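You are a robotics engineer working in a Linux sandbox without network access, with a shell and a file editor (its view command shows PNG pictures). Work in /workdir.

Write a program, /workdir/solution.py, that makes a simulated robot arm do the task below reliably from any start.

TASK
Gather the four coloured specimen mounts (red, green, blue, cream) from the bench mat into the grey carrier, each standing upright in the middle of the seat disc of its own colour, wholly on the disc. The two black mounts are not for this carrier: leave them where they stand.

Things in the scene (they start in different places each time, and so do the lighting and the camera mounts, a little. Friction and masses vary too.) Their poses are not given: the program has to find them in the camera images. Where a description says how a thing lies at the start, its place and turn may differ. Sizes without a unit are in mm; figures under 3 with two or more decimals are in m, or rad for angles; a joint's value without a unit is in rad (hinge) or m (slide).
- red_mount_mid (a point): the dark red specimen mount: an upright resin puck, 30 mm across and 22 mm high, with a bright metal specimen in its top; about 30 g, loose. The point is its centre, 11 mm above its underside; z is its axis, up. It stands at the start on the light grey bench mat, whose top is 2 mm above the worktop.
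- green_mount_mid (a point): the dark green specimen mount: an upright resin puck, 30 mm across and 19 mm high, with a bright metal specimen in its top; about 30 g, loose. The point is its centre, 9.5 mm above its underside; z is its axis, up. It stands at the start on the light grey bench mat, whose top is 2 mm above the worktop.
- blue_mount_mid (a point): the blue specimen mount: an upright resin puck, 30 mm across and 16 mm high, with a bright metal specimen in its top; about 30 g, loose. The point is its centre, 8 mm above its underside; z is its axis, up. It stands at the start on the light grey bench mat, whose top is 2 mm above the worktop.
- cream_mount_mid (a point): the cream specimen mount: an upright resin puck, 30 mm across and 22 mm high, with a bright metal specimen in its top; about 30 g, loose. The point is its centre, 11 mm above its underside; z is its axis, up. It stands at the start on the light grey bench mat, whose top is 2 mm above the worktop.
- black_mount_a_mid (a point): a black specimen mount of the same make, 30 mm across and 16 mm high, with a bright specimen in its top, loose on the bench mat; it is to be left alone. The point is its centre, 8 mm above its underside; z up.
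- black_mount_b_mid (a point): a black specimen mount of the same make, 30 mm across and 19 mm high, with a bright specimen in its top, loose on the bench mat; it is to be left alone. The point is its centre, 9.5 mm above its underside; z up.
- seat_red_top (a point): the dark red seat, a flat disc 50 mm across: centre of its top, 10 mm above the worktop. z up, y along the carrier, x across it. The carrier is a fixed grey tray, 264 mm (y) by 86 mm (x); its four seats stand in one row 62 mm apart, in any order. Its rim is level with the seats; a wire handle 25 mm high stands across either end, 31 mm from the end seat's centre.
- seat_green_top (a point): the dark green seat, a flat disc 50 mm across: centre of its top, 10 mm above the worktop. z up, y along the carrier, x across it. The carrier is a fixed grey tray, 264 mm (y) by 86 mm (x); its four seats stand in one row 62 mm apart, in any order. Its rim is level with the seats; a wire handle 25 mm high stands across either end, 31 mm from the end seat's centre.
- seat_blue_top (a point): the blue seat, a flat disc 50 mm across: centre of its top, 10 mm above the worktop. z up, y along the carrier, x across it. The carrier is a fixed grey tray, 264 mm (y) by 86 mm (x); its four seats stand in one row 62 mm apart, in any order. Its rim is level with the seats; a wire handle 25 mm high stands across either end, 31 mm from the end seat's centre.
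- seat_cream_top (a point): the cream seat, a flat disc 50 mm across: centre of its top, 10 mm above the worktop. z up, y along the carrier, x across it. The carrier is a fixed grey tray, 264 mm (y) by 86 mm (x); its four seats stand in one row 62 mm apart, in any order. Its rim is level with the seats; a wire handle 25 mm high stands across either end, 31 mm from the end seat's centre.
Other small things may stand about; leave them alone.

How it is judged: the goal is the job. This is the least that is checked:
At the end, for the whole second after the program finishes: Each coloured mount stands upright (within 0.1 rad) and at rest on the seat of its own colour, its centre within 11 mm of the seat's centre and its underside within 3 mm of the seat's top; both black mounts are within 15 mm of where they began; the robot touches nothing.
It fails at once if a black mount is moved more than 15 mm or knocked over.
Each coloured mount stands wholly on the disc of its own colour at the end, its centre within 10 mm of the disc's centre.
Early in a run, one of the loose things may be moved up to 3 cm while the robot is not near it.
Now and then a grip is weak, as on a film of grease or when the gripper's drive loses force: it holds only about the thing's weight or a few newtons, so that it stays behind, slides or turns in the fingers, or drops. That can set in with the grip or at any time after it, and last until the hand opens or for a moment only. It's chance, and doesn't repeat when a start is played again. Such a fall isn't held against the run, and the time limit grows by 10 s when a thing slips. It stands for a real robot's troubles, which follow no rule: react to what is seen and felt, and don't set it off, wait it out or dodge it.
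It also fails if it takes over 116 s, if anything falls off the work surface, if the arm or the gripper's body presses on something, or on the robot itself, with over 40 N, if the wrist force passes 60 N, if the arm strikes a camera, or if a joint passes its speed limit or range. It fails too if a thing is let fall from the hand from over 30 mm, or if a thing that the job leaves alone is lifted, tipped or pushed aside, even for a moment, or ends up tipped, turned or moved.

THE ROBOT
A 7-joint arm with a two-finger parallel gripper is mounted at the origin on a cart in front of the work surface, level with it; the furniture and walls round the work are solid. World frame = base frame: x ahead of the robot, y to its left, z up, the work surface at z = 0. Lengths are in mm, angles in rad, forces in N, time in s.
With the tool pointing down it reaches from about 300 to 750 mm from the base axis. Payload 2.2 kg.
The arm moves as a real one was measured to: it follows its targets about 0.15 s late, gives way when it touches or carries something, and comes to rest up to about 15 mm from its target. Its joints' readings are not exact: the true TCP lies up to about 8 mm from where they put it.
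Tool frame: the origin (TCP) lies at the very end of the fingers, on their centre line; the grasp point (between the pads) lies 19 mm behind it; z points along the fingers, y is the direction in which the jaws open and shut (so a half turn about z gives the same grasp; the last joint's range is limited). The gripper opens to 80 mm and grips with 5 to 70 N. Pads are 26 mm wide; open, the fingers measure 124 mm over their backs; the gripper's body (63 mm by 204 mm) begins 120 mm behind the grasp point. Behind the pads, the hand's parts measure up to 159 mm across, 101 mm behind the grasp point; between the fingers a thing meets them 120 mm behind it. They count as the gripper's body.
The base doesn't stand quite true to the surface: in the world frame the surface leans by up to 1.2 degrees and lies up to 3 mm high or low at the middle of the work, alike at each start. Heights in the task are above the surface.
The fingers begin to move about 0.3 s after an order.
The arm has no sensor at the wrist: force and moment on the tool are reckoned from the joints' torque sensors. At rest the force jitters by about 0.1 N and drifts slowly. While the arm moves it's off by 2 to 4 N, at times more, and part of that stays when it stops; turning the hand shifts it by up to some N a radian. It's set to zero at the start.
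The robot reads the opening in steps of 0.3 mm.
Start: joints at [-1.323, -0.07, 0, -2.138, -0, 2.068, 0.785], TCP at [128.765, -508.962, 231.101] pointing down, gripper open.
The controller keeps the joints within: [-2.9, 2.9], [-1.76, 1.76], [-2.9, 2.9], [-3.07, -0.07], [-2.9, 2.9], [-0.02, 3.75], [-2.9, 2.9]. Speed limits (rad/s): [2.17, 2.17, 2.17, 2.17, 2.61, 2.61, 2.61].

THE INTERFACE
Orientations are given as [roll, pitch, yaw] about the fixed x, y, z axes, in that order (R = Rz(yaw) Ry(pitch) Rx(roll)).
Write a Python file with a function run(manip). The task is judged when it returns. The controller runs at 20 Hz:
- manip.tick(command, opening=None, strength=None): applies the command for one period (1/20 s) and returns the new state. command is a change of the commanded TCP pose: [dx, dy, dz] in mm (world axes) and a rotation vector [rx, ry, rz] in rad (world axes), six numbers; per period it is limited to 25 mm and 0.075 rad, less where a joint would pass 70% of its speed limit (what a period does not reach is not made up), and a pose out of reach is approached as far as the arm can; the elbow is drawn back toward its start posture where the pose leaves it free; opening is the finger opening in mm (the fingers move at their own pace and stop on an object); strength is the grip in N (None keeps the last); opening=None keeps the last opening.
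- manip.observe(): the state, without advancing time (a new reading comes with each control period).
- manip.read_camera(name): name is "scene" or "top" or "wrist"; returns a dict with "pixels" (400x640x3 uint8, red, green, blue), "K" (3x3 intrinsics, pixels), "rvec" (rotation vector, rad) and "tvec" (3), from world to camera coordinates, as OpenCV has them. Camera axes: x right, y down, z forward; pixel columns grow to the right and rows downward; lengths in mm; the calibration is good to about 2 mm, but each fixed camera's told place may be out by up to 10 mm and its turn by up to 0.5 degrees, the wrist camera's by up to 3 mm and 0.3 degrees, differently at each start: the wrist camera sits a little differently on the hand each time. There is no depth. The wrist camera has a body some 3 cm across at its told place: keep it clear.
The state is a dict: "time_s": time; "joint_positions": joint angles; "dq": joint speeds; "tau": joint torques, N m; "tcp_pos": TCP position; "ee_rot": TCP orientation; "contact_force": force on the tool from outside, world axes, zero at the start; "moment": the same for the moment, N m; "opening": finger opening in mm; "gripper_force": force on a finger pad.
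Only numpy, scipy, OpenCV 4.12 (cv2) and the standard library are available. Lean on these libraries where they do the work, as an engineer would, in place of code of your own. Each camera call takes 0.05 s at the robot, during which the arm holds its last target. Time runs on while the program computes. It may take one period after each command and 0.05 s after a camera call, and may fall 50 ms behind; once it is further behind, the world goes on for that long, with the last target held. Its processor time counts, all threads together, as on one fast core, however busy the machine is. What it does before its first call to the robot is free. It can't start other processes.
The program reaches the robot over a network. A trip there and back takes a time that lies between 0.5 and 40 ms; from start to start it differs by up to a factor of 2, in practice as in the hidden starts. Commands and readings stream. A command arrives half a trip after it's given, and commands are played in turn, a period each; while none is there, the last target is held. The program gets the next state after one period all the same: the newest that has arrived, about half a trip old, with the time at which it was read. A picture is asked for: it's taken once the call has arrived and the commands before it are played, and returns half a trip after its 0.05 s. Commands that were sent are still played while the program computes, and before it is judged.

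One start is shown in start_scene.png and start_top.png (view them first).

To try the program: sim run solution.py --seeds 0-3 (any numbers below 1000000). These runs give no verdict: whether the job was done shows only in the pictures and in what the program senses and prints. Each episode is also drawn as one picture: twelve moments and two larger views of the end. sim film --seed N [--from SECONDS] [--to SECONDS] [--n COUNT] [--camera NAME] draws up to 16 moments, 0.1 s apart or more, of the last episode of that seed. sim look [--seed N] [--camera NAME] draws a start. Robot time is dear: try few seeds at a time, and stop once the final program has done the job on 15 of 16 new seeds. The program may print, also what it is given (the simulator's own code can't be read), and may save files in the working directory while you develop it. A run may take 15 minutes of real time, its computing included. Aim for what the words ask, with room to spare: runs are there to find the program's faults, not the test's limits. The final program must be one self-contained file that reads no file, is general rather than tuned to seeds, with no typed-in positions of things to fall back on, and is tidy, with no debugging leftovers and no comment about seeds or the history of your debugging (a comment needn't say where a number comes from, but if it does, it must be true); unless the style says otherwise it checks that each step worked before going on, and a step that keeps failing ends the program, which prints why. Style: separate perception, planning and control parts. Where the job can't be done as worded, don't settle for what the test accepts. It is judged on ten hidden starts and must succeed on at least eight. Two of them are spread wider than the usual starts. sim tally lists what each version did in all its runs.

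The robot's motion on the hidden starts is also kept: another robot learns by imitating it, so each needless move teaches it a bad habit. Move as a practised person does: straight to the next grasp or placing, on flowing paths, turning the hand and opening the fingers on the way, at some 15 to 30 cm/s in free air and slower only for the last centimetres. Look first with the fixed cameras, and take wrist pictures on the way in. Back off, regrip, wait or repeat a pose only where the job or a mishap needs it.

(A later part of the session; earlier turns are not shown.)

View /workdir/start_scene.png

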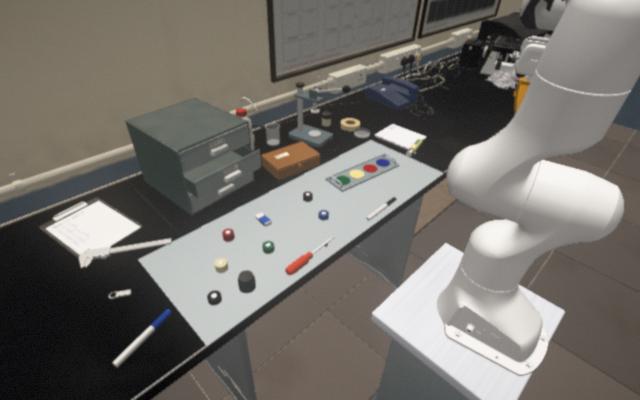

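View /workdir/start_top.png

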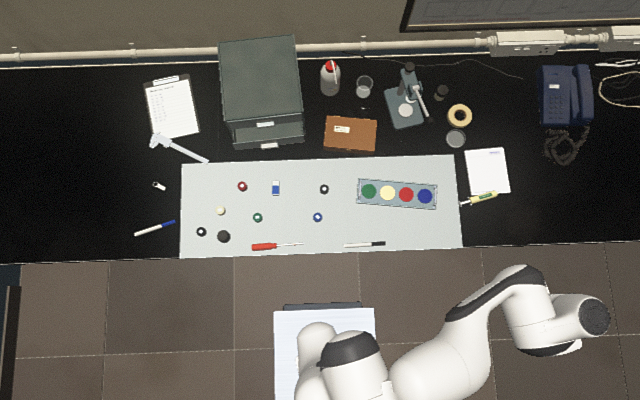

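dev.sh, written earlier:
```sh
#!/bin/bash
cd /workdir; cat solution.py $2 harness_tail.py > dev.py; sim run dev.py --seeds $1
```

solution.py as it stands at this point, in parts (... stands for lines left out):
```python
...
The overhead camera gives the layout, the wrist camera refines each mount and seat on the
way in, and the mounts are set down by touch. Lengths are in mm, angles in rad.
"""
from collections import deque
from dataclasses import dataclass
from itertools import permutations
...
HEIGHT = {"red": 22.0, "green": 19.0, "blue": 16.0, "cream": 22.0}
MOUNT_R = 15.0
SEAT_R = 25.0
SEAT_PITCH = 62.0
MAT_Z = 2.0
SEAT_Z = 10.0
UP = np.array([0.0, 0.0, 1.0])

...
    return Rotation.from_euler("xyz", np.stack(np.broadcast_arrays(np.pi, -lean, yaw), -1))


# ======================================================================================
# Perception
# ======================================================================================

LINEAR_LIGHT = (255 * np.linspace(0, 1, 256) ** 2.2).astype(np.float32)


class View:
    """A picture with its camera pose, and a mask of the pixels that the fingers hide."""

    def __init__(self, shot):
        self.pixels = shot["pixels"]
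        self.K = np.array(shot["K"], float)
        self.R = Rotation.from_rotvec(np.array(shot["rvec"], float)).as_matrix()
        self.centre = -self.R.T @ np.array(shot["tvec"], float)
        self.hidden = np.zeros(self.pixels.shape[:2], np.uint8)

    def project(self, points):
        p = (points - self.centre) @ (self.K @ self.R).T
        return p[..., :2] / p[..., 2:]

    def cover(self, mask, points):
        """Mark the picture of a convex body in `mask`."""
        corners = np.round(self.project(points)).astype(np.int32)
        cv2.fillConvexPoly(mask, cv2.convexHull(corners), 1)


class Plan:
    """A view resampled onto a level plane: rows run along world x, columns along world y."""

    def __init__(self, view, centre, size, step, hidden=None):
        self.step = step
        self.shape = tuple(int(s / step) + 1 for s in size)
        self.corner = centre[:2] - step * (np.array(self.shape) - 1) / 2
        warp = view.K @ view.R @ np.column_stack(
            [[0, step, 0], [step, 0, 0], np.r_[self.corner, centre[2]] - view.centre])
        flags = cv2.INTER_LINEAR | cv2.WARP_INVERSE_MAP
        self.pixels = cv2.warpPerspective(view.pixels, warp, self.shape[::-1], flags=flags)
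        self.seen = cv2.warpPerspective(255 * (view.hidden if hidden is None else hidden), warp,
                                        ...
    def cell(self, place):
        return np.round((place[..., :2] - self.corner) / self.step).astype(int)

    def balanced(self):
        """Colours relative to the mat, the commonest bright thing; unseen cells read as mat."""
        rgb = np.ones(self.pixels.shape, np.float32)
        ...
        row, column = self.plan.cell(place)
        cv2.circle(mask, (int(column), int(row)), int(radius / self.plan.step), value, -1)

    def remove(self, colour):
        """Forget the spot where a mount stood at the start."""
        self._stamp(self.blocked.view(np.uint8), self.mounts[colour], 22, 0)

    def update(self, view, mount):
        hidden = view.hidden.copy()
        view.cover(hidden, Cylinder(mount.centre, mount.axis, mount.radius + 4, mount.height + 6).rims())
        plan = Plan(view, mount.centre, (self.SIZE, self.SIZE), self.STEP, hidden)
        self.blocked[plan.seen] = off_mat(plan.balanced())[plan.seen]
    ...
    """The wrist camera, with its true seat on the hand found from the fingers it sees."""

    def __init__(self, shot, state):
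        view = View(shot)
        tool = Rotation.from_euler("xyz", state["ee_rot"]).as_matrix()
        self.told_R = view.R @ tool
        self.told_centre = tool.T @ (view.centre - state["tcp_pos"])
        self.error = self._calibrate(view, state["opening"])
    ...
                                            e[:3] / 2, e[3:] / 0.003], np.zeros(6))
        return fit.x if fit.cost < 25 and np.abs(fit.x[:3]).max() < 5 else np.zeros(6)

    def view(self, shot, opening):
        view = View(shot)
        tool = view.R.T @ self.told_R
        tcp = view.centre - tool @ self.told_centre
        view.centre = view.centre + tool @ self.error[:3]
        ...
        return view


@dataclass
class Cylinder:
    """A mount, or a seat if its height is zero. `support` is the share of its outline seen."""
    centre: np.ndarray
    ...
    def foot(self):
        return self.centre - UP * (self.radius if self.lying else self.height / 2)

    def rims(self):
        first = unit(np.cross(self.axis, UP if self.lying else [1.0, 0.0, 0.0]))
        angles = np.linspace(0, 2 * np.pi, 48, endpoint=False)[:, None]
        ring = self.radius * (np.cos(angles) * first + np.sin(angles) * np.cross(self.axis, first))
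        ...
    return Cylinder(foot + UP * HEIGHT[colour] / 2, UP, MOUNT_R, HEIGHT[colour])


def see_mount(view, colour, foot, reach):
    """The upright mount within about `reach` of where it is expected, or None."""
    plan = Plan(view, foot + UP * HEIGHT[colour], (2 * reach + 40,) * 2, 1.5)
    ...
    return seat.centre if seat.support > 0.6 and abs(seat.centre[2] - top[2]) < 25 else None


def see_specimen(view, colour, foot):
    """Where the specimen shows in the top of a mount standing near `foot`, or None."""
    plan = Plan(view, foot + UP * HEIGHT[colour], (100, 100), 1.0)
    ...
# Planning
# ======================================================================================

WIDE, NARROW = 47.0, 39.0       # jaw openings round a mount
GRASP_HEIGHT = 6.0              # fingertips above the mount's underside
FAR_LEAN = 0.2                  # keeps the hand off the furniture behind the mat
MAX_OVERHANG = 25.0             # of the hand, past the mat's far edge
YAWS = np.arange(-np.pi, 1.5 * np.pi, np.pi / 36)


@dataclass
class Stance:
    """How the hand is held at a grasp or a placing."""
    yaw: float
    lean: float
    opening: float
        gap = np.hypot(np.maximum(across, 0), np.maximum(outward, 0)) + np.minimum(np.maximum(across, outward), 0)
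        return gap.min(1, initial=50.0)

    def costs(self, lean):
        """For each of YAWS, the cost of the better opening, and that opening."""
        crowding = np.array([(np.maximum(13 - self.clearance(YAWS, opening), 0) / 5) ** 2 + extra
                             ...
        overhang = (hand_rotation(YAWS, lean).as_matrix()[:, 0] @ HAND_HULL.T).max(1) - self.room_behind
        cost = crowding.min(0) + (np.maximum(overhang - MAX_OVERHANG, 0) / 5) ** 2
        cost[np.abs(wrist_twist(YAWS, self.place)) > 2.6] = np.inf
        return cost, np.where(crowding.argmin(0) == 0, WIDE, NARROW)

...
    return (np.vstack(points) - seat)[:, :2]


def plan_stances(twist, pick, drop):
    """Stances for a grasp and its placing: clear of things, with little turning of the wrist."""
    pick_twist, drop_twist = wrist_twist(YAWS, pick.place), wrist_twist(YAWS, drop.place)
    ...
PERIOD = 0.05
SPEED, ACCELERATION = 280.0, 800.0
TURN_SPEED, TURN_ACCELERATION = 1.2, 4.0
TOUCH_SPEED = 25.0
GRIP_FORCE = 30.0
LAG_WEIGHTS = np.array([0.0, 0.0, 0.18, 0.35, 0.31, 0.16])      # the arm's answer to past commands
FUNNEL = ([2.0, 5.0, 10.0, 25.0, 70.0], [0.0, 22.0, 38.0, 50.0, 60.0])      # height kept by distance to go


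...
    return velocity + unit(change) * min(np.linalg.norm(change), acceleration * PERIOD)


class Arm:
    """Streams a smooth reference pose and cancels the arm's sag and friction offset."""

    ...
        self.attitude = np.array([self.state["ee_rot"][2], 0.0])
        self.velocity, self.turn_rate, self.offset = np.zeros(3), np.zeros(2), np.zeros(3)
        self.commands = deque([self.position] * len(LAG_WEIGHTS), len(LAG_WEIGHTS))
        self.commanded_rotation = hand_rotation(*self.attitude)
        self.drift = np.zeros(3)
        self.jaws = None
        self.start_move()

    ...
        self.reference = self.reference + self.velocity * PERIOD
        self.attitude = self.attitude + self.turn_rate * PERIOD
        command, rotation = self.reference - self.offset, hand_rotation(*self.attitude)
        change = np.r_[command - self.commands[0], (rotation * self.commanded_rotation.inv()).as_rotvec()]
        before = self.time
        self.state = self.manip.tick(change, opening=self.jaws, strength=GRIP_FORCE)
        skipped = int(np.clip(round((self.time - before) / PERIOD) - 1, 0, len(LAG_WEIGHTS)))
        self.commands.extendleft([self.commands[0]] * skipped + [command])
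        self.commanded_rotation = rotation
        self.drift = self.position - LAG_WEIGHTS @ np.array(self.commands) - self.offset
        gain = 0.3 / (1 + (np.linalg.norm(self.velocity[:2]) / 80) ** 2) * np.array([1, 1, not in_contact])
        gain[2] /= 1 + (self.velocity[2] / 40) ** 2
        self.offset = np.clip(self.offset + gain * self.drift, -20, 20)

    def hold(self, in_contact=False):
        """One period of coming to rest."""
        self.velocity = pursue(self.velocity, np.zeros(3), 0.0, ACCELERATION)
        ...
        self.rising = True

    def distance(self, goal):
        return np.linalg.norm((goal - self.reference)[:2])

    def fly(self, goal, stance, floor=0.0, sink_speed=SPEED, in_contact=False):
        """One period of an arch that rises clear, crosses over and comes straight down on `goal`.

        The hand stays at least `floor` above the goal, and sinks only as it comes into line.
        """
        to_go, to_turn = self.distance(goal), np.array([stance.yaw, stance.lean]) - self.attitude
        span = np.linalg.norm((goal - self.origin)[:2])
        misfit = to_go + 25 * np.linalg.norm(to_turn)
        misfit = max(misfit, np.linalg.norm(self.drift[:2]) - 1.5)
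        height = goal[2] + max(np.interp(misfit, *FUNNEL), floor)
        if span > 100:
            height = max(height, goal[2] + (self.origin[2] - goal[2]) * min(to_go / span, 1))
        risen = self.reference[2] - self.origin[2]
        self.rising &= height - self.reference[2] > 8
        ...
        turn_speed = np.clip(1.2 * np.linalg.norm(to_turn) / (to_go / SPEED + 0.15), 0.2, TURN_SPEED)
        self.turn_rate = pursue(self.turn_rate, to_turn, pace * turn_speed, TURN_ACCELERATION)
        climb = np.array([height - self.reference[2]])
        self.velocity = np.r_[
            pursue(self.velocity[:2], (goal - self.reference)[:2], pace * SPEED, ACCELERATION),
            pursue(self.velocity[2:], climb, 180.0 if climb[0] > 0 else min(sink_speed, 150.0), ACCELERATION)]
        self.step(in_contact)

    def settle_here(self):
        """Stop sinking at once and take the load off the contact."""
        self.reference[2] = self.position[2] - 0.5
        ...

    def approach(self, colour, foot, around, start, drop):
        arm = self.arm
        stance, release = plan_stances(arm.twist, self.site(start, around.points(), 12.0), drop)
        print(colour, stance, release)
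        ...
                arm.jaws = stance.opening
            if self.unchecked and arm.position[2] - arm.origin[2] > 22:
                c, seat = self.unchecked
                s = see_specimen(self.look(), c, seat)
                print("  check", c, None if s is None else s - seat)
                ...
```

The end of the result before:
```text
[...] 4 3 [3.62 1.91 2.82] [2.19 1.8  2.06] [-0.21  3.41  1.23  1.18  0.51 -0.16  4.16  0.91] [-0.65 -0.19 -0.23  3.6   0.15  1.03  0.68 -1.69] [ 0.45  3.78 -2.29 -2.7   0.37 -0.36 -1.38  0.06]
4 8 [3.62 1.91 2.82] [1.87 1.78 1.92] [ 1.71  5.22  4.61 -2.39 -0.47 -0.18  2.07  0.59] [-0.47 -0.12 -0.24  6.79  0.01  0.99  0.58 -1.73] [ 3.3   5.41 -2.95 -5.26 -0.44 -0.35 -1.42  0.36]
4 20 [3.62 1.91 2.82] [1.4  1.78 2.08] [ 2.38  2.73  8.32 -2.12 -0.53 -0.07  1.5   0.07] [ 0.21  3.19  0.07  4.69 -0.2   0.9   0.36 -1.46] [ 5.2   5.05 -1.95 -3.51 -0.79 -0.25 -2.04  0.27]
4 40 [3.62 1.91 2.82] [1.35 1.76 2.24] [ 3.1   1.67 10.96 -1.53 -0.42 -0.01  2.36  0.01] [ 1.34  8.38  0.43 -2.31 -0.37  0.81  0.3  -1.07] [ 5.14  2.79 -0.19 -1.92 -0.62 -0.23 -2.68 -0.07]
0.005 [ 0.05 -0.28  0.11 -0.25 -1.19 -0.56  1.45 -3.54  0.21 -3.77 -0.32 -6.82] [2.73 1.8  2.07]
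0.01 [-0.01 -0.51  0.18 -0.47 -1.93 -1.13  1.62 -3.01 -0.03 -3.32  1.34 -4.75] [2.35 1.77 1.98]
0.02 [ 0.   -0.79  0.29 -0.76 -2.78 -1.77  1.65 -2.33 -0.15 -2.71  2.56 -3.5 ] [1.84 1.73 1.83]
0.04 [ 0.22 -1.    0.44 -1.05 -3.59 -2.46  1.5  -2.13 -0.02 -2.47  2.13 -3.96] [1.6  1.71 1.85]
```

```bash
cd /workdir; python3 - <<'E'
s=open('solution.py').read()
def rep(a,b):
    global s
    assert s.count(a)==1,(s.count(a),a)
    s=s.replace(a,b)
def between(a,b,new):
    global s
    i=s.index(a);j=s.index(b,i) if b else len(s)
    s=s[:i]+new+s[j:]

between('class View:','class Plan:','''class View:
    """A camera pose with its picture, and a mask of the pixels that the hand hides."""

    def __init__(self, K, R, centre, pixels):
        self.K, self.R, self.centre, self.pixels = K, R, centre, pixels
        self.hidden = np.zeros(pixels.shape[:2], np.uint8)

    @classmethod
    def of(cls, shot):
        R = Rotation.from_rotvec(np.array(shot["rvec"], float)).as_matrix()
        return cls(np.array(shot["K"], float), R, -R.T @ np.array(shot["tvec"], float), shot["pixels"])

    def project(self, points):
        p = (points - self.centre) @ (self.K @ self.R).T
        return p[..., :2] / np.maximum(p[..., 2:], 1.0)

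    def sample(self, image, points, outside=0):
        grid = self.project(points).astype(np.float32)[None]
        return cv2.remap(image, grid, None, cv2.INTER_NEAREST, borderValue=outside)[0]

    def cover(self, mask, points):
        """Mark the picture of a convex body in `mask`."""
        corners = np.round(self.project(points)).astype(np.int32)
        cv2.fillConvexPoly(mask, cv2.convexHull(corners), 1)

    def share_in_sight(self, body):
        return 1 - self.sample(self.hidden, body.grown(3).rims(), outside=1).mean()


''')
rep('''        view.cover(hidden, Cylinder(mount.centre, mount.axis, mount.radius + 4, mount.height + 6).rims())''',
'''        view.cover(hidden, mount.grown(4).rims())''')
rep('''        view = View(shot)
        tool = Rotation.from_euler("xyz", state["ee_rot"]).as_matrix()
''','''        self.first = view = View.of(shot)
        tool = Rotation.from_euler("xyz", state["ee_rot"]).as_matrix()
''')
between('    def view(self, shot, opening):','@dataclass\nclass Cylinder','''    def view(self, shot, opening, held):
        """The view in a picture just taken."""
        told = View.of(shot)
        tool = told.R.T @ self.told_R
        return self.view_from(told.centre - tool @ self.told_centre, tool, opening, held, told.pixels)

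    def view_from(self, tcp, tool, opening, held, pixels=None):
        """The view from a tool pose. Without pixels it serves to tell what would be in sight."""
        view = View(self.first.K, Rotation.from_rotvec(self.error[3:]).as_matrix() @ self.told_R @ tool.T,
                    tcp + tool @ (self.told_centre + self.error[:3]),
                    self.first.pixels if pixels is None else pixels)
        bodies = [finger_points(FINGER_HULL, side, opening) for side in (-1, 1)]
        for points in bodies + ([held.grown(2).rims()] if held else []):
            view.cover(view.hidden, tcp + points @ tool.T)
        return view


''')
rep('''    def rims(self):
''','''    def grown(self, margin):
        return Cylinder(self.centre, self.axis, self.radius + margin, self.height + margin)

    def rims(self):
''')
between('def see_mount(','# ======================================================================================\n# Planning','''def seat_disc(top):
    return Cylinder(top, UP, SEAT_R, 0.0)


def see_standing(view, colour, foot, reach):
    """The upright mount within about `reach` of where it is expected, or None."""
    plan = Plan(view, foot + UP * HEIGHT[colour], (2 * reach + 40,) * 2, 1.5)
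    place, score = plan.best_match(tint(plan.balanced(), colour), plan.mount_kernel())
    if score < 0.03:
        return None
    mount = fit_outline(view, standing_mount(colour, np.r_[place, foot[2]]))
    return mount if mount.support > 0.6 and abs(mount.foot[2] - foot[2]) < 25 else None


def see_again(view, mount):
    """A mount that was seen a moment ago, however it lies, or None."""
    again = fit_outline(view, match_outline(view, mount, 10)[1])
    return again if again.support > 0.55 and abs(again.centre[2] - mount.centre[2]) < 10 else None


def see_seat(view, colour, top):
    """Centre of the seat's top near where it is expected, or None."""
    plan = Plan(view, top, (130, 130), 1.5)
    place, score = plan.best_match(tint(plan.balanced(), colour), plan.seat_kernel())
    if score < 0.03:
        return None
    seat = fit_outline(view, seat_disc(np.r_[place, top[2]]))
    return seat.centre if seat.support > 0.65 and abs(seat.centre[2] - top[2]) < 25 else None


def see_specimen(view, colour, foot, reach):
    """The foot of a mount standing within `reach` of `foot`, told from its specimen, or None."""
    plan = Plan(view, foot + UP * HEIGHT[colour], (120, 120), 1.0)
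    values = tint(plan.balanced(), colour)
    ring = cv2.filter2D(values, -1, plan.disc(13, 9))
    core = cv2.filter2D(np.where(plan.seen, values, np.float32(1)), -1, plan.disc(3.5))
    places = plan.place(np.moveaxis(np.indices(plan.shape), 0, -1))
    contrast = np.where(np.linalg.norm(places - foot[:2], axis=2) < reach, ring - core, -1)
    best = np.unravel_index(contrast.argmax(), plan.shape)
    if contrast[best] < max(0.03, 0.6 * ring[best]):
        return None
    return np.r_[places[contrast > 0.85 * contrast[best]].mean(0), foot[2]]


def specimen_direction(view, colour, mount):
    """The way the specimen faces, told from whether it shows in the end turned to the camera."""
    facing = mount.axis * np.sign(mount.axis @ (view.centre - mount.centre))
    face = mount.centre + facing * mount.height / 2
    mat = Plan(view, mount.foot, (150, 150), 3.0).mat_colour()
    core, ring = (view.sample(view.pixels, Cylinder(face, facing, radius, 0.0).rims()) / mat for radius in (2.5, 11.0))
    if colour == "cream":
        shows = np.median(core[:, 2]) > 1.15 * np.median(ring[:, 2])
    else:
        shows = np.median(core.min(1)) > 1.6 * np.median(ring.min(1)) + 0.03
    return facing if shows else -facing


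def match_outline(view, body, reach):
    """Slide a body's silhouette up to `reach` pixels to where edges best follow it: (score, body)."""
    points, normals = body.outline(view)
    pixels = np.round(view.project(points)).astype(int)
    low, high = pixels.min(0) - reach, pixels.max(0) + reach + 1
    size, middle = tuple(map(int, high - low)), tuple(map(float, (low + high - 1) / 2))
    patch = cv2.getRectSubPix(view.pixels, size, middle, patchType=cv2.CV_32F)
    patch = cv2.GaussianBlur(np.log(patch + 25), None, 0.8)
    clear = 1 - cv2.getRectSubPix(view.hidden, size, middle)
    along_u, along_v = (cv2.Sobel(patch, -1, *order, scale=1 / 8) * clear[..., None] for order in ((1, 0), (0, 1)))
    score = 0.0
    for (u, v), (nu, nv) in zip(pixels - low - reach, normals):
        window = np.s_[v:v + 2 * reach + 1, u:u + 2 * reach + 1]
        across = np.abs(nu * along_u[window] + nv * along_v[window]).max(2)
        tangent = np.abs(nv * along_u[window] - nu * along_v[window]).max(2)
        score = score + np.tanh(np.maximum(across - tangent, 0) / 0.04) / len(pixels)
    _, best, _, cell = cv2.minMaxLoc(score)
    ray = np.linalg.solve(view.K @ view.R, np.r_[view.project(body.centre) + cell - reach, 1.0])
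    centre = view.centre + ray * (body.centre[2] - view.centre[2]) / ray[2]
    return best, Cylinder(centre, body.axis, body.radius, body.height)


def see_fallen(view, colour, ground):
    """A mount anywhere in the picture, on an end or on its side, near the level of `ground`; or None."""
    height = HEIGHT[colour]
    plan = Plan(view, ground + UP * 18, (500, 500), 2.5)
    mat = plan.mat_colour()
    blobs = cv2.filter2D(tint(plan.balanced(), colour), -1, plan.disc(12))
    found = []
    for _ in range(6):
        _, strength, _, (column, row) = cv2.minMaxLoc(blobs)
        if strength < 0.03:
            break
        cv2.circle(blobs, (column, row), int(32 / plan.step), 0, -1)
        foot = np.r_[plan.place((row, column)), ground[2] + 3]
        shapes = [standing_mount(colour, foot)] + [
            Cylinder(foot + UP * MOUNT_R, heading(a), MOUNT_R, height) for a in np.arange(12) * np.pi / 12]
        for _, guess in sorted((match_outline(view, s, 26) for s in shapes), key=lambda m: -m[0])[:3]:
            mount = fit_outline(view, guess)
            inside = view.sample(view.pixels, mount.grown(-4).rims()) / mat
            coloured = np.median(tint(inside[None].astype(np.float32), colour)) > 0.03
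            if coloured and mount.support > 0.65 and -10 < mount.foot[2] - ground[2] < 25:
                found.append(mount)
    return max(found, key=lambda m: m.support, default=None)


''')
between('    def balanced(self):','    def disc(','''    def mat_colour(self):
        """The mat is the commonest bright thing."""
        sample = self.pixels[self.seen][::7].astype(np.float32)
        if len(sample) < 10:
            return np.full(3, 255, np.float32)
        light = sample.sum(1)
        return np.maximum(np.median(sample[light >= np.median(light)], axis=0), 40)

    def balanced(self):
        """Colours relative to the mat's; unseen cells read as mat."""
        return np.where(self.seen[..., None], self.pixels / self.mat_colour(), np.float32(1))

''')
rep('''    def remove(self, colour):''','''    @property
    def middle(self):
        return np.mean(list(self.seats.values()), axis=0)

    def on_carrier(self, place):
        offset = place - self.middle
        return (abs(offset @ self.along) < CARRIER_SIZE[0] / 2
                and abs(offset @ np.cross(UP, self.along)) < CARRIER_SIZE[1] / 2)

    def remove(self, colour):''')
rep('SEAT_PITCH = 62.0\n','SEAT_PITCH = 62.0\nCARRIER_SIZE = (264.0, 86.0)\n')
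between('WIDE, NARROW','@dataclass\nclass Stance','''WIDE, NARROW = 47.0, 39.0       # jaw openings round a mount
GRASP_HEIGHT = 6.0              # fingertips above what the mount stands on
FAR_LEAN = 0.2                  # keeps the hand off the furniture behind the mat
MAX_OVERHANG = 25.0             # of the hand, past the mat's far edge
EASY_TWIST, MAX_TWIST = 1.1, 2.5
TIPPING_LEANS = (0.95, -0.85)   # for standing a mount up; less toward the camera's side, to keep it clear
INVERTED_LEAN = 0.55            # at the grasp of a mount that stands on its specimen
YAWS = np.arange(-np.pi, 1.5 * np.pi, np.pi / 36)


''')
between('    def costs(self, lean):','# ======================================================================================\n# Control','''    def costs(self, yaws, lean):
        """For each yaw, the cost of the better opening, and that opening."""
        crowding = np.array([(np.maximum(12 - self.clearance(yaws, opening), 0) / 5) ** 2 + extra
                             for opening, extra in ((WIDE, 0.0), (NARROW, 1.5))])
        overhang = (hand_rotation(yaws, lean).as_matrix()[:, 0] @ HAND_HULL.T).max(1) - self.room_behind
        twist = wrist_twist(yaws, self.place)
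        cost = crowding.min(0) + (np.maximum(overhang - MAX_OVERHANG, 0) / 5) ** 2 + 0.2 * (twist - EASY_TWIST) ** 2
        cost[np.abs(twist) > MAX_TWIST] = np.inf
        return cost, np.where(crowding.argmin(0) == 0, WIDE, NARROW)


def carrier_site(layout, place, occupied):
    """A site on the carrier, among its handles and the seated mounts."""
    across = np.linspace(-35, 35, 29)[:, None] * np.cross(UP, layout.along)
    points = [layout.middle + end * (2 * SEAT_PITCH - 2) * layout.along + across for end in (-1, 1)]
    points += [standing_mount(c, layout.seats[c]).rims()[:48:2] for c in occupied]
    return Site(place, (np.vstack(points) - place)[:, :2], 8.0, layout.far_edge - place[0])


def plan_stances(twist, pick, drop):
    """Stances for a grasp and its placing: clear of things, with little turning of the wrist."""
    pick_twist, drop_twist = wrist_twist(YAWS, pick.place), wrist_twist(YAWS, drop.place)
    turning = 0.4 * ((pick_twist - twist)[:, None] ** 2 + (pick_twist[:, None] - drop_twist) ** 2)
    options = []
    for lean, extra in ((0.0, 0.0), (FAR_LEAN, 1.5)):
        (pick_cost, pick_opening), (drop_cost, drop_opening) = pick.costs(YAWS, lean), drop.costs(YAWS, lean)
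        total = extra + turning + pick_cost[:, None] + drop_cost
        i, j = np.unravel_index(total.argmin(), total.shape)
        options.append((total[i, j], Stance(YAWS[i], lean, pick_opening[i]), Stance(YAWS[j], lean, drop_opening[j])))
    return min(options, key=lambda option: option[0])[1:]


def plan_toppled_grasp(twist, pick, mount):
    """Stance at a mount on its side (jaws across its axis) or on its specimen (hand leaning)."""
    yaws, lean = (bearing(mount.axis) + np.pi * np.arange(-2, 3), 0.0) if mount.lying else (YAWS, INVERTED_LEAN)
    cost, opening = pick.costs(yaws, lean)
    best = np.argmin(cost + 0.4 * (wrist_twist(yaws, pick.place) - twist) ** 2)
    return Stance(yaws[best], lean, opening[best])


def plan_tipping(layout, near, lean):
    """A free spot on the mat for tipping a mount out of the hand, and the stance there."""
    plan = layout.plan
    room = plan.step * cv2.distanceTransform((~layout.blocked).view(np.uint8), cv2.DIST_L2, 3)
    under_hand = np.roll(room, int(np.sign(lean) * 45 / plan.step), axis=1)
    places = plan.place(np.moveaxis(np.indices(plan.shape), 0, -1))
    merit = np.minimum(np.minimum(room, under_hand), 70) - 0.04 * np.linalg.norm(places - near[:2], axis=2)
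    merit[(places[..., 0] > layout.far_edge - 110) | (places[..., 0] < 430) | (np.abs(places[..., 1]) > 330)] = -np.inf
    spot = np.r_[places[np.unravel_index(merit.argmax(), plan.shape)], MAT_Z]
    return spot, Stance(np.pi / 2, lean, WIDE)


def plan_search(layout, place):
    """Spots on the mat to look at for a lost mount, each with a height to look from."""
    along_mat = [np.array([layout.far_edge - 160, y, place[2]]) for y in (-300.0, 0.0, 300.0)]
    along_mat.sort(key=lambda spot: abs(spot[1] - place[1]))
    return [(place, 70.0), (place, 150.0)] + [(spot, 170.0) for spot in along_mat]


''')
rep('''FUNNEL = (''','''SLACK_TRAVEL = 30.0             # over which joint friction reverses
SLACK_ERROR = np.array([[2.0, 11.0], [3.0, -3.0]])      # (outward, up) tip error by (outward, up) motion
BASE_CLEARANCE = 350.0
FUNNEL = (''')
rep('''class Arm:''','''def skirt_base(here, offset):
    """The level offset to a goal, swung outward if the straight way passes too near the base."""
    radius, length = np.linalg.norm(here), np.linalg.norm(offset)
    inward = bearing(-here)
    angle = (bearing(offset) - inward + np.pi) % (2 * np.pi) - np.pi
    tangent = np.arcsin(min(BASE_CLEARANCE / radius, 1))
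    if abs(angle) >= tangent or length < radius * np.cos(angle):
        return offset
    return length * heading(inward + np.sign(angle) * tangent)[:2]


class Arm:''')
rep('''        self.commanded_rotation = hand_rotation(*self.attitude)
        self.drift = np.zeros(3)
''','''        self.sent_position, self.sent_rotation = self.position, hand_rotation(*self.attitude)
        self.drift, self.slack = np.zeros(3), np.zeros(2)
''')
rep('''        change = np.r_[command - self.commands[0], (rotation * self.commanded_rotation.inv()).as_rotvec()]
''','''        target = command - self._friction_error()
        change = np.r_[target - self.sent_position, (rotation * self.sent_rotation.inv()).as_rotvec()]
        self.sent_position, self.sent_rotation = target, rotation
''')
rep('''        self.commanded_rotation = rotation
''','')
rep('''    def hold(self, in_contact''','''    def _friction_error(self):
        """Joint friction shifts the tip in the arm's plane according to the way it last moved."""
        plane = np.array([heading(bearing(self.reference)), UP])
        travel = plane @ self.velocity * PERIOD
        self.slack += (unit(travel) - self.slack) * (1 - np.exp(-np.linalg.norm(travel) / SLACK_TRAVEL))
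        return SLACK_ERROR @ self.slack @ plane

    def hold(self, in_contact''')
rep('''        self.velocity = np.r_[
            pursue(self.velocity[:2], (goal - self.reference)[:2], pace * SPEED, ACCELERATION),''','''        level = skirt_base(self.reference[:2], (goal - self.reference)[:2])
        self.velocity = np.r_[
            pursue(self.velocity[:2], level, pace * SPEED, ACCELERATION),''')
rep('min(sink_speed, 150.0)','sink_speed')
rep('sink_speed=SPEED','sink_speed=SINK_SPEED')
rep('TOUCH_SPEED = 25.0','RISE_SPEED, SINK_SPEED, TOUCH_SPEED = 180.0, 130.0, 25.0')
rep('180.0 if climb','RISE_SPEED if climb')
rep('''        return np.linalg.norm((goal - self.reference)[:2])
''','''        return np.linalg.norm((goal - self.position)[:2])
''')
rep('''        to_go, to_turn = self.distance(goal), np.array([stance.yaw, stance.lean]) - self.attitude
''','''        to_go = np.linalg.norm((goal - self.reference)[:2])
        to_turn = np.array([stance.yaw, stance.lean]) - self.attitude
''')
between('    def settle_here(self):',None,'''    def hover(self, ground, height, stance):
        """Fly to a height over a place and come to rest."""
        self.start_move()
        goal, deadline = ground + height * UP, self.time + MOVE_TIMEOUT
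        while self.time < deadline and (np.linalg.norm(goal - self.position) > 6 or np.abs(self.turn_rate).max() > 0.1
                                        or np.linalg.norm(self.velocity) > 20):
            self.fly(ground, stance, floor=height)

    def stop_sinking(self):
        """Take the load off a contact."""
        self.reference[2] = self.position[2] - 0.5
        self.velocity = np.zeros(3)

    def open_jaws(self, opening):
        """Open the fingers with the arm at rest, and return as soon as a mount would be free."""
        self.jaws, deadline = opening, self.time + 1.5
        while self.opening < 2 * MOUNT_R + 2:
            if self.time > deadline:
                raise TaskError("the gripper does not open")
            self.hold(in_contact=True)


# ======================================================================================
# The job
# ======================================================================================

MAX_MISHAPS = 5                 # per mount
SEAT_TOLERANCE = 7.0
EMPTY_OPENING = 15.0
TOUCH_FORCE = 3.0
MAX_OVERTRAVEL = 16.0


class Mishap(Exception):
    """A step did not work, and the mount has to be looked for near `place`."""

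    def __init__(self, colour, reason, place):
        super().__init__(f"{colour} mount: {reason}")
        self.colour, self.place = colour, place


class Job:
    """Places are in the arm's own frame; less `shift`, they are places in the overhead layout."""

    def __init__(self, manip):
        self.manip = manip
        self.layout = Layout(View.of(manip.read_camera("top")))
        self.camera = WristCamera(manip.read_camera("wrist"), manip.observe())
        self.arm = Arm(manip)
        self.shift = np.zeros(3)
        self.carrier_seen = False
        self.pending = plan_order(self.arm.position, self.layout.mounts, self.layout.seats)
        self.unchecked = None           # the colour last set down, until it is seen on its seat
        self.strays = {}                # mounts found again after a mishap
        self.held = None                # the mount in the hand, in the tool frame
        self.mishaps = Counter()

    def run(self):
        done = False
        while not done:
            try:
                if self.pending:
                    self.transfer(self.pending[0])
                else:
                    self.withdraw()
                    done = True
            except Mishap as mishap:
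                self.recover(mishap)

    # ---- looking ----

    @property
    def seated(self):
        return [colour for colour in HEIGHT if colour not in self.pending]

    def seat(self, colour):
        return self.layout.seats[colour] + self.shift

    def look(self):
        return self.camera.view(self.manip.read_camera("wrist"), self.arm.opening, self.held)

    def outlook(self):
        """What would be in sight in a picture taken now."""
        arm = self.arm
        return self.camera.view_from(arm.position + arm.velocity * PERIOD / 2, arm.rotation.as_matrix(),
                                     arm.opening, self.held)

    def seats_in_sight(self, view, place):
        colours = [c for c in HEIGHT if view.share_in_sight(seat_disc(self.seat(c))) > 0.85]
        return sorted(colours, key=lambda c: np.linalg.norm(self.seat(c) - place))

    def locate_carrier(self, view, place):
        """Correct `shift` from the seats in sight that are nearest to a place."""
        seen = {c: see_seat(view, c, self.seat(c)) for c in self.seats_in_sight(view, place)[:2]}
        shifts = [top - self.layout.seats[c] for c, top in seen.items() if top is not None]
        if shifts:
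            self.shift, self.carrier_seen = np.mean(shifts, axis=0), True

    def check_seated(self, view, colour):
        foot = see_specimen(view, colour, self.seat(colour), 2 * SEAT_TOLERANCE)
        if foot is None or np.linalg.norm(foot - self.seat(colour)) > SEAT_TOLERANCE:
            raise Mishap(colour, "it does not stand in the middle of its seat", self.seat(colour))

    def check_last_placing(self):
        """Once the rising fingers are out of the way, check the mount that they have let go."""
        if self.unchecked and self.arm.position[2] - self.arm.origin[2] > 22:
            colour, self.unchecked = self.unchecked, None
            self.check_seated(self.look(), colour)

    # ---- moving mounts ----

    def transfer(self, colour):
        mount = self.strays.pop(colour, None)
        while mount and mount.axis[2] < 0.5:
            mount = self.tip_over(colour, mount)
        drop = carrier_site(self.layout, self.layout.seats[colour], self.seated)
        release = self.pick_up(colour, mount, lambda site: plan_stances(self.arm.twist, site, drop))
        self.set_down(colour, release)
        self.pending.remove(colour)
        self.unchecked = colour

    def pick_up(self, colour, stray, plan):
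        """Go to the mount, refining its place on the way, and grasp it.

        `plan` turns a site into the stance for the grasp and one for later, which is returned.
        """
        arm, layout = self.arm, self.layout
        place = stray.foot - self.shift if stray else layout.mounts[colour]
        mount = stray or standing_mount(colour, place + self.shift)
        around = Surroundings(layout, place)

        def site():
            if layout.on_carrier(place):
                return carrier_site(layout, place, self.seated)
            return Site(place, around.points(), 12.0, layout.far_edge - place[0])

        stance, later = plan(site())
        arm.start_move()
        floor, look_within, misses, deadline = 45.0, 170.0, 0, arm.time + MOVE_TIMEOUT
        while True:
            goal = mount.foot + UP * (GRASP_HEIGHT + FINGER_TIP[0] * np.sin(stance.lean) + 3 * mount.lying)
            arm.fly(goal, stance, floor)
            if not arm.rising:
                arm.jaws = stance.opening
            if floor == 0 and np.linalg.norm(goal - arm.reference) < 3 and arm.position[2] - goal[2] < 12:
                break
            if arm.time > deadline or misses > 3:
                raise Mishap(colour, "the hand cannot get to it" if misses <= 3 else "it is not in sight", mount.foot)
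            self.check_last_placing()
            distance = arm.distance(goal)
            if not self.carrier_seen and arm.distance(layout.middle) < 330 and distance > look_within:
                if len(self.seats_in_sight(self.outlook(), place)) > 1:
                    self.locate_carrier(self.look(), arm.position)
            elif distance < look_within and not self.unchecked and (
                    distance < 8 or self.outlook().share_in_sight(mount) > 0.9):
                view = self.look()
                seen = see_again(view, mount) if stray else see_standing(view, colour, mount.foot, 55)
                if seen is None:
                    misses += distance < 8
                    look_within = max(0.6 * distance, 8.0)
                    continue
                mount = seen
                floor, look_within = (0.0, 0.0) if arm.distance(mount.foot) < 40 else (26.0, 30.0)
                around.update(view, mount)
                if site().clearance(np.array([stance.yaw]), stance.opening)[0] < 4:
                    stance, later = plan(site())
        self.grasp(colour, mount, goal, stance)
        layout.remove(colour)
        return later

    def grasp(self, colour, mount, goal, stance):
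        """Close the fingers as the hand settles; grip anew once if the grip feels weak."""
        arm = self.arm
        for retry in (False, True):
            if retry:
                arm.open_jaws(NARROW)
            arm.jaws, deadline = 0.0, arm.time + 0.9
            while arm.time < deadline and arm.opening > EMPTY_OPENING:
                arm.fly(goal, stance, in_contact=arm.opening < 2 * MOUNT_R + 4)
                if arm.state["gripper_force"] > GRIP_FORCE / 2 and EMPTY_OPENING < arm.opening < 2 * MOUNT_R + 3:
                    to_tool = arm.rotation.inv()
                    self.held = Cylinder(to_tool.apply(mount.centre - arm.position) * [1, 0, 1],
                                         to_tool.apply(mount.axis), mount.radius, mount.height)
                    return
            if arm.opening <= EMPTY_OPENING:
                break
        raise Mishap(colour, "the fingers get no hold on it", mount.foot)

    def set_down(self, colour, stance, spot=None):
        """Carry the mount to its seat, or to a spot on the mat, lower it until it touches, and let go."""
        arm = self.arm
        rotation = hand_rotation(stance.yaw, stance.lean)
        hang = np.r_[rotation.apply(self.held.centre)[:2], rotation.apply(self.held.rims())[:, 2].min()]
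        arm.start_move()
        look_within = 170.0 if spot is None else 0.0
        free_forces = deque([arm.lift_force], 8)
        last_held, deadline = arm.position, arm.time + MOVE_TIMEOUT
        while True:
            target = self.seat(colour) if spot is None else spot
            goal = target - hang
            above, distance = arm.reference[2] - goal[2], arm.distance(goal)
            landing = distance < 10 and above < 22 and not arm.rising
            arm.fly(goal, stance, -MAX_OVERTRAVEL - 3, min(TOUCH_SPEED + 6 * max(above - 4, 0), SINK_SPEED),
                    in_contact=landing and above < 8)
            if arm.opening < EMPTY_OPENING:
                raise Mishap(colour, "it slipped from the fingers", np.r_[last_held[:2], MAT_Z + self.shift[2]])
            if arm.state["gripper_force"] > 1:
                last_held = arm.position
            if landing and arm.lift_force > np.median(free_forces) + TOUCH_FORCE:
                break
            if landing and above < -MAX_OVERTRAVEL or arm.time > deadline:
                raise TaskError(f"the {colour} mount cannot be set down: nothing is felt under it")
            if not landing:
                free_forces.append(arm.lift_force)
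            if distance < look_within and self.seats_in_sight(self.outlook(), target):
                self.locate_carrier(self.look(), target)
                look_within = 60.0 if distance > 80 else 0.0
        arm.stop_sinking()
        arm.open_jaws(stance.opening)
        self.held = None

    def withdraw(self):
        """Lift the hand clear. After a mishap, which may have knocked any mount, check them all."""
        arm = self.arm
        ground, stance = np.r_[arm.reference[:2], SEAT_Z + self.shift[2]], Stance(*arm.attitude, WIDE)
        arm.hover(ground, 70.0, stance)
        if self.unchecked:
            colour, self.unchecked = self.unchecked, None
            self.check_seated(self.look(), colour)
        if self.mishaps:
            view = self.look_from_above(self.layout.middle + self.shift, 120.0)
            self.locate_carrier(view, self.layout.middle)
            for colour in HEIGHT:
                self.check_seated(view, colour)

    # ---- putting things right ----

    def recover(self, mishap):
        colour = mishap.colour
        self.mishaps[colour] += 1
        if self.mishaps[colour] > MAX_MISHAPS:
            raise TaskError(f"{mishap}, after {MAX_MISHAPS} tries to put it right")
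        print(f"{mishap}; looking for it")
        self.held, self.arm.jaws = None, WIDE
        mount = self.search(colour, mishap.place)
        if colour in self.pending:
            self.pending.remove(colour)
        offset = mount.foot - self.seat(colour)
        if mount.axis[2] < 0.5 or np.linalg.norm(offset[:2]) > SEAT_TOLERANCE - 2 or abs(offset[2]) > 6:
            self.strays[colour] = mount
            self.pending.insert(0, colour)

    def look_from_above(self, ground, height, yaw=None):
        """A picture with a place in the open part of the view, ahead of the fingertips."""
        yaw = bearing(ground) if yaw is None else yaw
        below = ground - 35 * heading(yaw)
        below[0] = min(below[0], self.layout.far_edge + self.shift[0] - 80)
        self.arm.hover(below, height, Stance(yaw, 0.0, WIDE))
        return self.look()

    def search(self, colour, place):
        """Find a mount, at rest, with its axis pointing the way its specimen faces."""
        for spot, height in plan_search(self.layout, place):
            own_yaw = self.arm.attitude[0] if self.arm.distance(spot) < 150 else None
            mount = see_fallen(self.look_from_above(spot, height, own_yaw), colour, spot)
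            for _ in range(6):
                if mount is None:
                    break
                view = self.look_at_end(mount)
                again = see_fallen(view, colour, np.r_[mount.centre[:2], spot[2]])
                if again and np.linalg.norm((again.centre - mount.centre)[:2]) < 5 and again.lying == mount.lying:
                    again.axis = specimen_direction(view, colour, again)
                    return again
                mount = again
        raise TaskError(f"the {colour} mount cannot be found")

    def look_at_end(self, mount):
        """A close picture in which one end of the mount shows."""
        yaw = self.arm.attitude[0]
        if mount.lying:
            yaws = bearing(mount.axis) + np.pi * np.arange(-2, 3)
            yaw = yaws[np.argmin(np.abs(wrist_twist(yaws, mount.centre) - 0.5))]
        self.arm.hover(mount.foot + 15 * heading(yaw) * mount.lying, 65.0, Stance(yaw, 0.0, WIDE))
        return self.look()

    def tip_over(self, colour, mount):
        """Turn a toppled mount a quarter toward upright, by leaning the hand as it sets it down."""
        self.pick_up(colour, mount, lambda site: (plan_toppled_grasp(self.arm.twist, site, mount), None))
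        lean = TIPPING_LEANS[0] if mount.lying and self.held.axis[0] > 0 else TIPPING_LEANS[1]
        spot, stance = plan_tipping(self.layout, mount.foot - self.shift, lean)
        self.set_down(colour, stance, spot + self.shift)
        return self.search(colour, spot + self.shift)


def run(manip):
    try:
        Job(manip).run()
    except TaskError as error:
        print("Stopped:", error)
''')
rep('from collections import deque','from collections import Counter, deque')
rep('GRIP_FORCE = 30.0\n','GRIP_FORCE = 30.0\nMOVE_TIMEOUT = 10.0\n')
rep('''height = goal[2] + max(np.interp(misfit, *FUNNEL), floor)''','''height = goal[2] + max(np.interp(misfit, FUNNEL[0], [min(floor, 0), *FUNNEL[1][1:]]), floor)''')
rep('if span > 100:','if span > 100 and to_go > FUNNEL[0][-1]:')
rep("max(height, goal[2] + (self.origin[2] - goal[2]) * min(to_go / span, 1))","max(height, np.interp(to_go, (FUNNEL[0][-1], span), (height, self.origin[2])))")
open('solution.py','w').write(s)
E
cat > trace.py <<'E'

_g=globals()
def _wrap(name,fmt):
    f=_g[name]
    def w(*a,**k):
        r=f(*a,**k); print('   ',name,'%.2f'%_J[0].arm.time,fmt(a,r)); return r
    _g[name]=w
_J=[]
_cy=lambda m: None if m is None else '%s ax%s s%.2f'%(m.foot,m.axis if m.axis[2]!=1 else '',m.support)
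_wrap('see_standing',lambda a,r:(a[1],round(_J[0].arm.distance(a[2])),_cy(r)))
_wrap('see_again',lambda a,r:_cy(r))
_wrap('see_fallen',lambda a,r:_cy(r))
_wrap('specimen_direction',lambda a,r:r)
_wrap('see_specimen',lambda a,r:(a[1],None if r is None else r-a[2]))
_st=lambda s:'(%.2f %.1f %d)'%(s.yaw,s.lean,s.opening)
_wrap('plan_stances',lambda a,r:'%s %s clear %.0f %.0f'%(_st(r[0]),_st(r[1]),a[1].clearance(np.array([r[0].yaw]),r[0].opening)[0],a[2].clearance(np.array([r[1].yaw]),r[1].opening)[0]))
_wrap('plan_tipping',lambda a,r:(r[0],_st(r[1])))
_i=Job.__init__
def _init(s,m): _i(s,m);_J.append(s)
Job.__init__=_init
_lc=Job.locate_carrier
def lc(s,v,p): _lc(s,v,p);print('    shift %.2f'%s.arm.time,round(s.arm.distance(p)),s.shift)
Job.locate_carrier=lc
_gr=Job.grasp
def gr(s,c,m,goal,st):
    _gr(s,c,m,goal,st);print('    grasp %.2f'%s.arm.time,s.held.centre,s.arm.position-goal)
Job.grasp=gr
_ss=Arm.stop_sinking
def ss(a):
    j=_J[0];low=(a.position+a.rotation.apply(j.held.rims()))[:,2].min();ctr=a.position+a.rotation.apply(j.held.centre)
    print('    touch %.2f'%a.time,np.r_[ctr[:2],low]-j.seat(j.pending[0]),'ref %.1f F %.1f'%(a.reference[2]-a.position[2],a.lift_force));_ss(a)
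Arm.stop_sinking=ss
E
cat trace.py > truth.py; cat >> truth.py <<'E'
def gr2(s,c,m,goal,st):
    a=s.arm
    for _ in range(10): a.fly(goal,st)
    f0=a.lift_force
    while a.lift_force<f0+2.5 and a.reference[2]>goal[2]-20: a.fly(goal,st,-25,10.,True)
    print('    TRUTH',c,'mat - foot %.1f'%(a.position[2]-m.foot[2]),'mat at',a.position)
    for _ in range(14): a.fly(goal,st)
    gr(s,c,m,goal,st)
Job.grasp=gr2
E
./dev.sh 0,2,4 truth.py | sed 's/np.float64//g; s/array//g'
```

```text
seed 0: ran (49.36 s, 1.86 s of it while the program computed)
  peaks (forces smoothed over 0.04 s; joint_speed as a share of its limit): {'wrist_N': 10.65, 'joint_speed': 0.44}
  printed:
        plan_stances 0.19 (0.52 0.0 47) (-0.61 0.0 47) clear 21 50
        shift 0.94 0 [-7.9  -8.4  -0.76]
        see_standing 3.50 ('red', 160, '[481.68 391.62   1.52] ax s1.00')
        see_standing 4.06 ('red', 28, '[482.21 391.83   4.54] ax s1.00')
        TRUTH red mat - foot -0.3 mat at [483.83 392.74   4.21]
        grasp 7.17 [ 1.21 -0.   -5.45] [-1.   -0.89 -0.42]
        shift 9.37 145 [-1.84 -2.82  0.12]
        shift 9.83 49 [-2.12 -3.81 -0.59]
        touch 10.65 [ 3.6  -0.94  1.09] ref -0.6 F 7.6
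        plan_stances 11.05 (-0.26 0.0 47) (-1.66 0.0 47) clear 21 12
        see_specimen 11.50 ('red', ([ 4.57, -0.47,  0.  ]))
        see_standing 12.71 ('green', 170, '[572.15 257.43   0.95] ax s0.96')
        see_standing 13.47 ('green', 24, '[572.58 254.8    5.83] ax s0.90')
        TRUTH green mat - foot 0.1 mat at [572.43 253.75   5.94]
        grasp 16.82 [-0.33  0.   -4.21] [ 0.36  0.24 -0.71]
        shift 18.32 143 [-0.68 -2.59  0.08]
        shift 18.79 44 [-0.85 -3.27 -0.6 ]
        touch 19.86 [ 5.34 -0.5   1.14] ref -6.1 F 5.3
        plan_stances 20.26 (-0.61 0.0 47) (-1.13 0.0 47) clear 11 22
        see_specimen 20.71 ('green', ([4.65, 0.59, 0.  ]))
        see_standing 21.97 ('blue', 14, '[558.92 102.63   3.63] ax s0.85')
        TRUTH blue mat - foot 1.4 mat at [558.75 102.12   4.98]
        grasp 25.43 [-0.4  -0.   -2.33] [ 0.23 -0.34 -0.34]
        shift 26.82 143 [-1.59 -3.11 -0.31]
        shift 27.28 48 [-3.02 -4.18 -3.91]
        touch 28.15 [ 4.68 -1.31  2.38] ref -2.1 F 4.6
        plan_stances 28.60 (-0.52 0.0 47) (-1.66 0.0 47) clear 50 12
        see_specimen 29.05 ('blue', ([4.71, 0.73, 0.  ]))
        see_standing 30.67 ('cream', 15, '[429.86  94.37  -2.83] ax s0.81')
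        TRUTH cream mat - foot 4.3 mat at [433.82  94.77   1.49]
        grasp 33.42 [ 1.18 -0.   -6.08] [-1.48 -0.08 -1.06]
    cream mount: it slipped from the fingers; looking for it
        see_fallen 35.23 [430.8   89.63  -3.22] ax s0.85
        see_fallen 36.82 [430.27  90.12  -3.37] ax s0.92
        specimen_direction 36.82 [0. 0. 1.]
        plan_stances 36.82 (-0.61 0.0 47) (-1.66 0.0 47) clear 41 12
        see_again 37.83 [430.3   90.04  -3.06] ax s0.92
        TRUTH cream mat - foot 3.8 mat at [434.43  90.97   0.71]
        grasp 40.94 [ 0.31 -0.   -4.57] [-1.13 -0.99  0.43]
        shift 42.49 143 [-1.92 -3.82 -3.49]
        shift 42.96 44 [-1.87 -2.78 -7.54]
        touch 43.77 [ 1.1  -0.47  2.12] ref -2.0 F 11.7
        see_specimen 45.47 ('cream', ([ 4. , -0.5,  0. ]))
        shift 47.27 36 [-3.1  -4.93 -0.29]
        see_specimen 47.27 ('red', ([ 5.24, -0.9 ,  0.  ]))
        see_specimen 47.27 ('green', ([ 4.84, -0.35,  0.  ]))
        see_specimen 47.27 ('blue', ([ 4.07, -1.49,  0.  ]))
        see_specimen 47.27 ('cream', ([ 3.56, -0.93,  0.  ]))
    log 64238
seed 2: ran (41.02 s, 0.07 s of it while the program computed)
  peaks (forces smoothed over 0.04 s; joint_speed as a share of its limit): {'wrist_N': 11.73, 'joint_speed': 0.42}
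  printed:
        plan_stances 0.18 (1.05 0.0 47) (-1.57 0.0 47) clear 11 11
        shift 0.78 0 [-14.78 -10.84  -0.07]
        see_standing 3.59 ('blue', 159, '[519.27 437.23   0.13] ax s0.77')
        plan_stances 3.59 (2.01 0.0 47) (1.22 0.0 47) clear 10 11
        see_standing 4.25 ('blue', 30, '[519.27 436.36   2.11] ax s1.00')
        plan_stances 4.25 (1.57 0.0 47) (1.22 0.0 47) clear 11 11
        TRUTH blue mat - foot 4.0 mat at [521.45 438.26   6.16]
        grasp 6.81 [ 0.28  0.   -1.86] [-0.12 -0.3   0.14]
        touch 10.61 [ 3.64 -0.72 -4.18] ref -5.4 F 13.9
        plan_stances 11.01 (0.87 0.0 47) (-0.17 0.0 47) clear 14 16
        see_specimen 11.46 ('blue', ([3.85, 0.09, 0.  ]))
        see_standing 12.22 ('green', 143, '[512.37 132.23   1.89] ax s0.92')
        see_standing 12.83 ('green', 25, '[512.31 132.87   4.2 ] ax s1.00')
        TRUTH green mat - foot 0.2 mat at [511.89 132.27   4.45]
        grasp 16.29 [ 0.29 -0.   -3.64] [-0.08 -0.35 -0.13]
        shift 17.64 150 [-6.13 -2.97  4.69]
        shift 18.10 46 [-9.52 -8.6  -2.68]
        touch 19.17 [ 5.6  -1.82  2.1 ] ref -6.4 F 5.1
        plan_stances 19.57 (0.09 0.0 47) (-0.70 0.0 47) clear 28 14
        see_specimen 20.02 ('green', ([ 3.57, -1.24,  0.  ]))
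        see_standing 20.48 ('red', 166, '[445.08  18.27  -2.31] ax s1.00')
        see_standing 21.14 ('red', 24, '[446.12  16.2    2.56] ax s0.94')
        TRUTH red mat - foot -0.7 mat at [445.48  15.99   1.87]
        grasp 24.75 [ 0.21 -0.   -5.15] [-0.23 -0.18 -0.14]
        shift 25.90 148 [-9.31 -8.38 -2.8 ]
        shift 26.36 45 [-9.09 -7.82 -4.46]
        touch 27.18 [ 1.92 -0.5   3.71] ref -3.4 F 19.7
        plan_stances 27.57 (0.17 0.0 47) (-1.66 0.0 47) clear 15 13
        see_specimen 28.02 ('red', ([ 2.33, -0.43,  0.  ]))
        see_standing 29.84 ('cream', 165, '[453.74 324.5   -3.68] ax s0.98')
        see_standing 30.50 ('cream', 24, '[454.61 321.37   0.86] ax s0.94')
        TRUTH cream mat - foot 2.5 mat at [455.84 320.57   3.33]
        grasp 33.56 [-0.16  0.   -5.21] [ 0.05  0.23 -0.21]
        shift 36.01 152 [-7.44 -7.16 -1.72]
        shift 36.52 39 [-7.71 -5.85 -7.2 ]
        touch 37.29 [ 0.72 -0.83  3.43] ref -2.6 F 20.2
        see_specimen 38.94 ('cream', ([4.3 , 0.15, 0.  ]))
    log 50856
seed 4: ran (37.5 s, 0.06 s of it while the program computed)
  peaks (forces smoothed over 0.04 s; joint_speed as a share of its limit): {'wrist_N': 6.98, 'joint_speed': 0.51}
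  printed:
        plan_stances 0.17 (0.87 0.0 47) (-0.26 0.0 47) clear 11 50
        shift 2.67 0 [ 7.7  -5.65  9.81]
        see_standing 3.58 ('blue', 165, '[566.89 402.02   2.14] ax s1.00')
        see_standing 4.24 ('blue', 24, '[567.08 402.32   2.87] ax s1.00')
        TRUTH blue mat - foot 3.9 mat at [568.54 403.14   6.74]
        grasp 6.85 [ 0.21 -0.   -1.98] [-0.13 -0.22  0.02]
        shift 8.95 153 [ 11.24 -11.88   1.3 ]
        shift 9.51 41 [ 11.28 -12.25   0.57]
        touch 10.52 [ 4.96  0.34 -1.23] ref -3.6 F 4.2
        plan_stances 10.92 (0.52 0.2 47) (1.05 0.2 47) clear 50 7
        see_specimen 11.37 ('blue', ([4.05, 0.24, 0.  ]))
        see_standing 11.68 ('cream', 155, '[525.01   5.57  -3.51] ax s0.88')
        see_standing 12.38 ('cream', 19, '[527.77   2.79   4.11] ax s0.92')
        TRUTH cream mat - foot 0.6 mat at [527.27   2.84   4.76]
        grasp 15.99 [ 1.11 -0.   -2.84] [-0.43 -0.36 -0.18]
        shift 16.04 150 [12.32 -8.84  1.35]
        touch 18.00 [2.29 1.21 1.51] ref -6.9 F 4.3
        plan_stances 18.40 (1.13 0.0 47) (-0.00 0.0 47) clear 13 14
        see_specimen 18.85 ('cream', ([ 2.27, -0.51,  0.  ]))
        see_standing 19.61 ('red', 160, '[536.07 212.33  -0.64] ax s0.94')
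        plan_stances 19.61 (1.66 0.0 47) (0.35 0.0 47) clear 10 14
        see_standing 20.27 ('red', 30, '[537.24 212.16   2.67] ax s1.00')
        TRUTH red mat - foot 2.8 mat at [538.78 211.16   5.49]
        grasp 23.23 [-0.14  0.   -5.29] [-0.16  0.08 -0.29]
        shift 24.93 144 [ 11.31 -14.26  -3.05]
        shift 25.43 39 [ 10.95 -12.6   -1.47]
        touch 26.24 [1.28 0.02 1.96] ref -2.6 F 4.8
        plan_stances 26.64 (-0.44 0.0 47) (-1.66 0.0 47) clear 50 13
        see_specimen 27.09 ('red', ([3.15, 0.42, 0.  ]))
        see_standing 28.00 ('green', 20, '[434.97 -92.93  -0.33] ax s0.79')
        TRUTH green mat - foot 1.7 mat at [434.69 -92.66   1.35]
        grasp 31.31 [-0.61  0.   -3.85] [ 0.64  0.06 -0.36]
        shift 32.26 149 [ 12.17 -10.86   0.02]
        shift 32.72 46 [ 12.45 -11.57   0.97]
        touch 33.77 [ 2.54  0.34 -0.25] ref -5.6 F 3.5
        see_specimen 35.42 ('green', ([1.75, 0.1 , 0.  ]))
    log 84725
seed 0 drawn, picture: /workdir/pics/film_15_0.png
seed 2 drawn, picture: /workdir/pics/film_15_2.png
seed 4 drawn, picture: /workdir/pics/film_15_4.png
3 run
```

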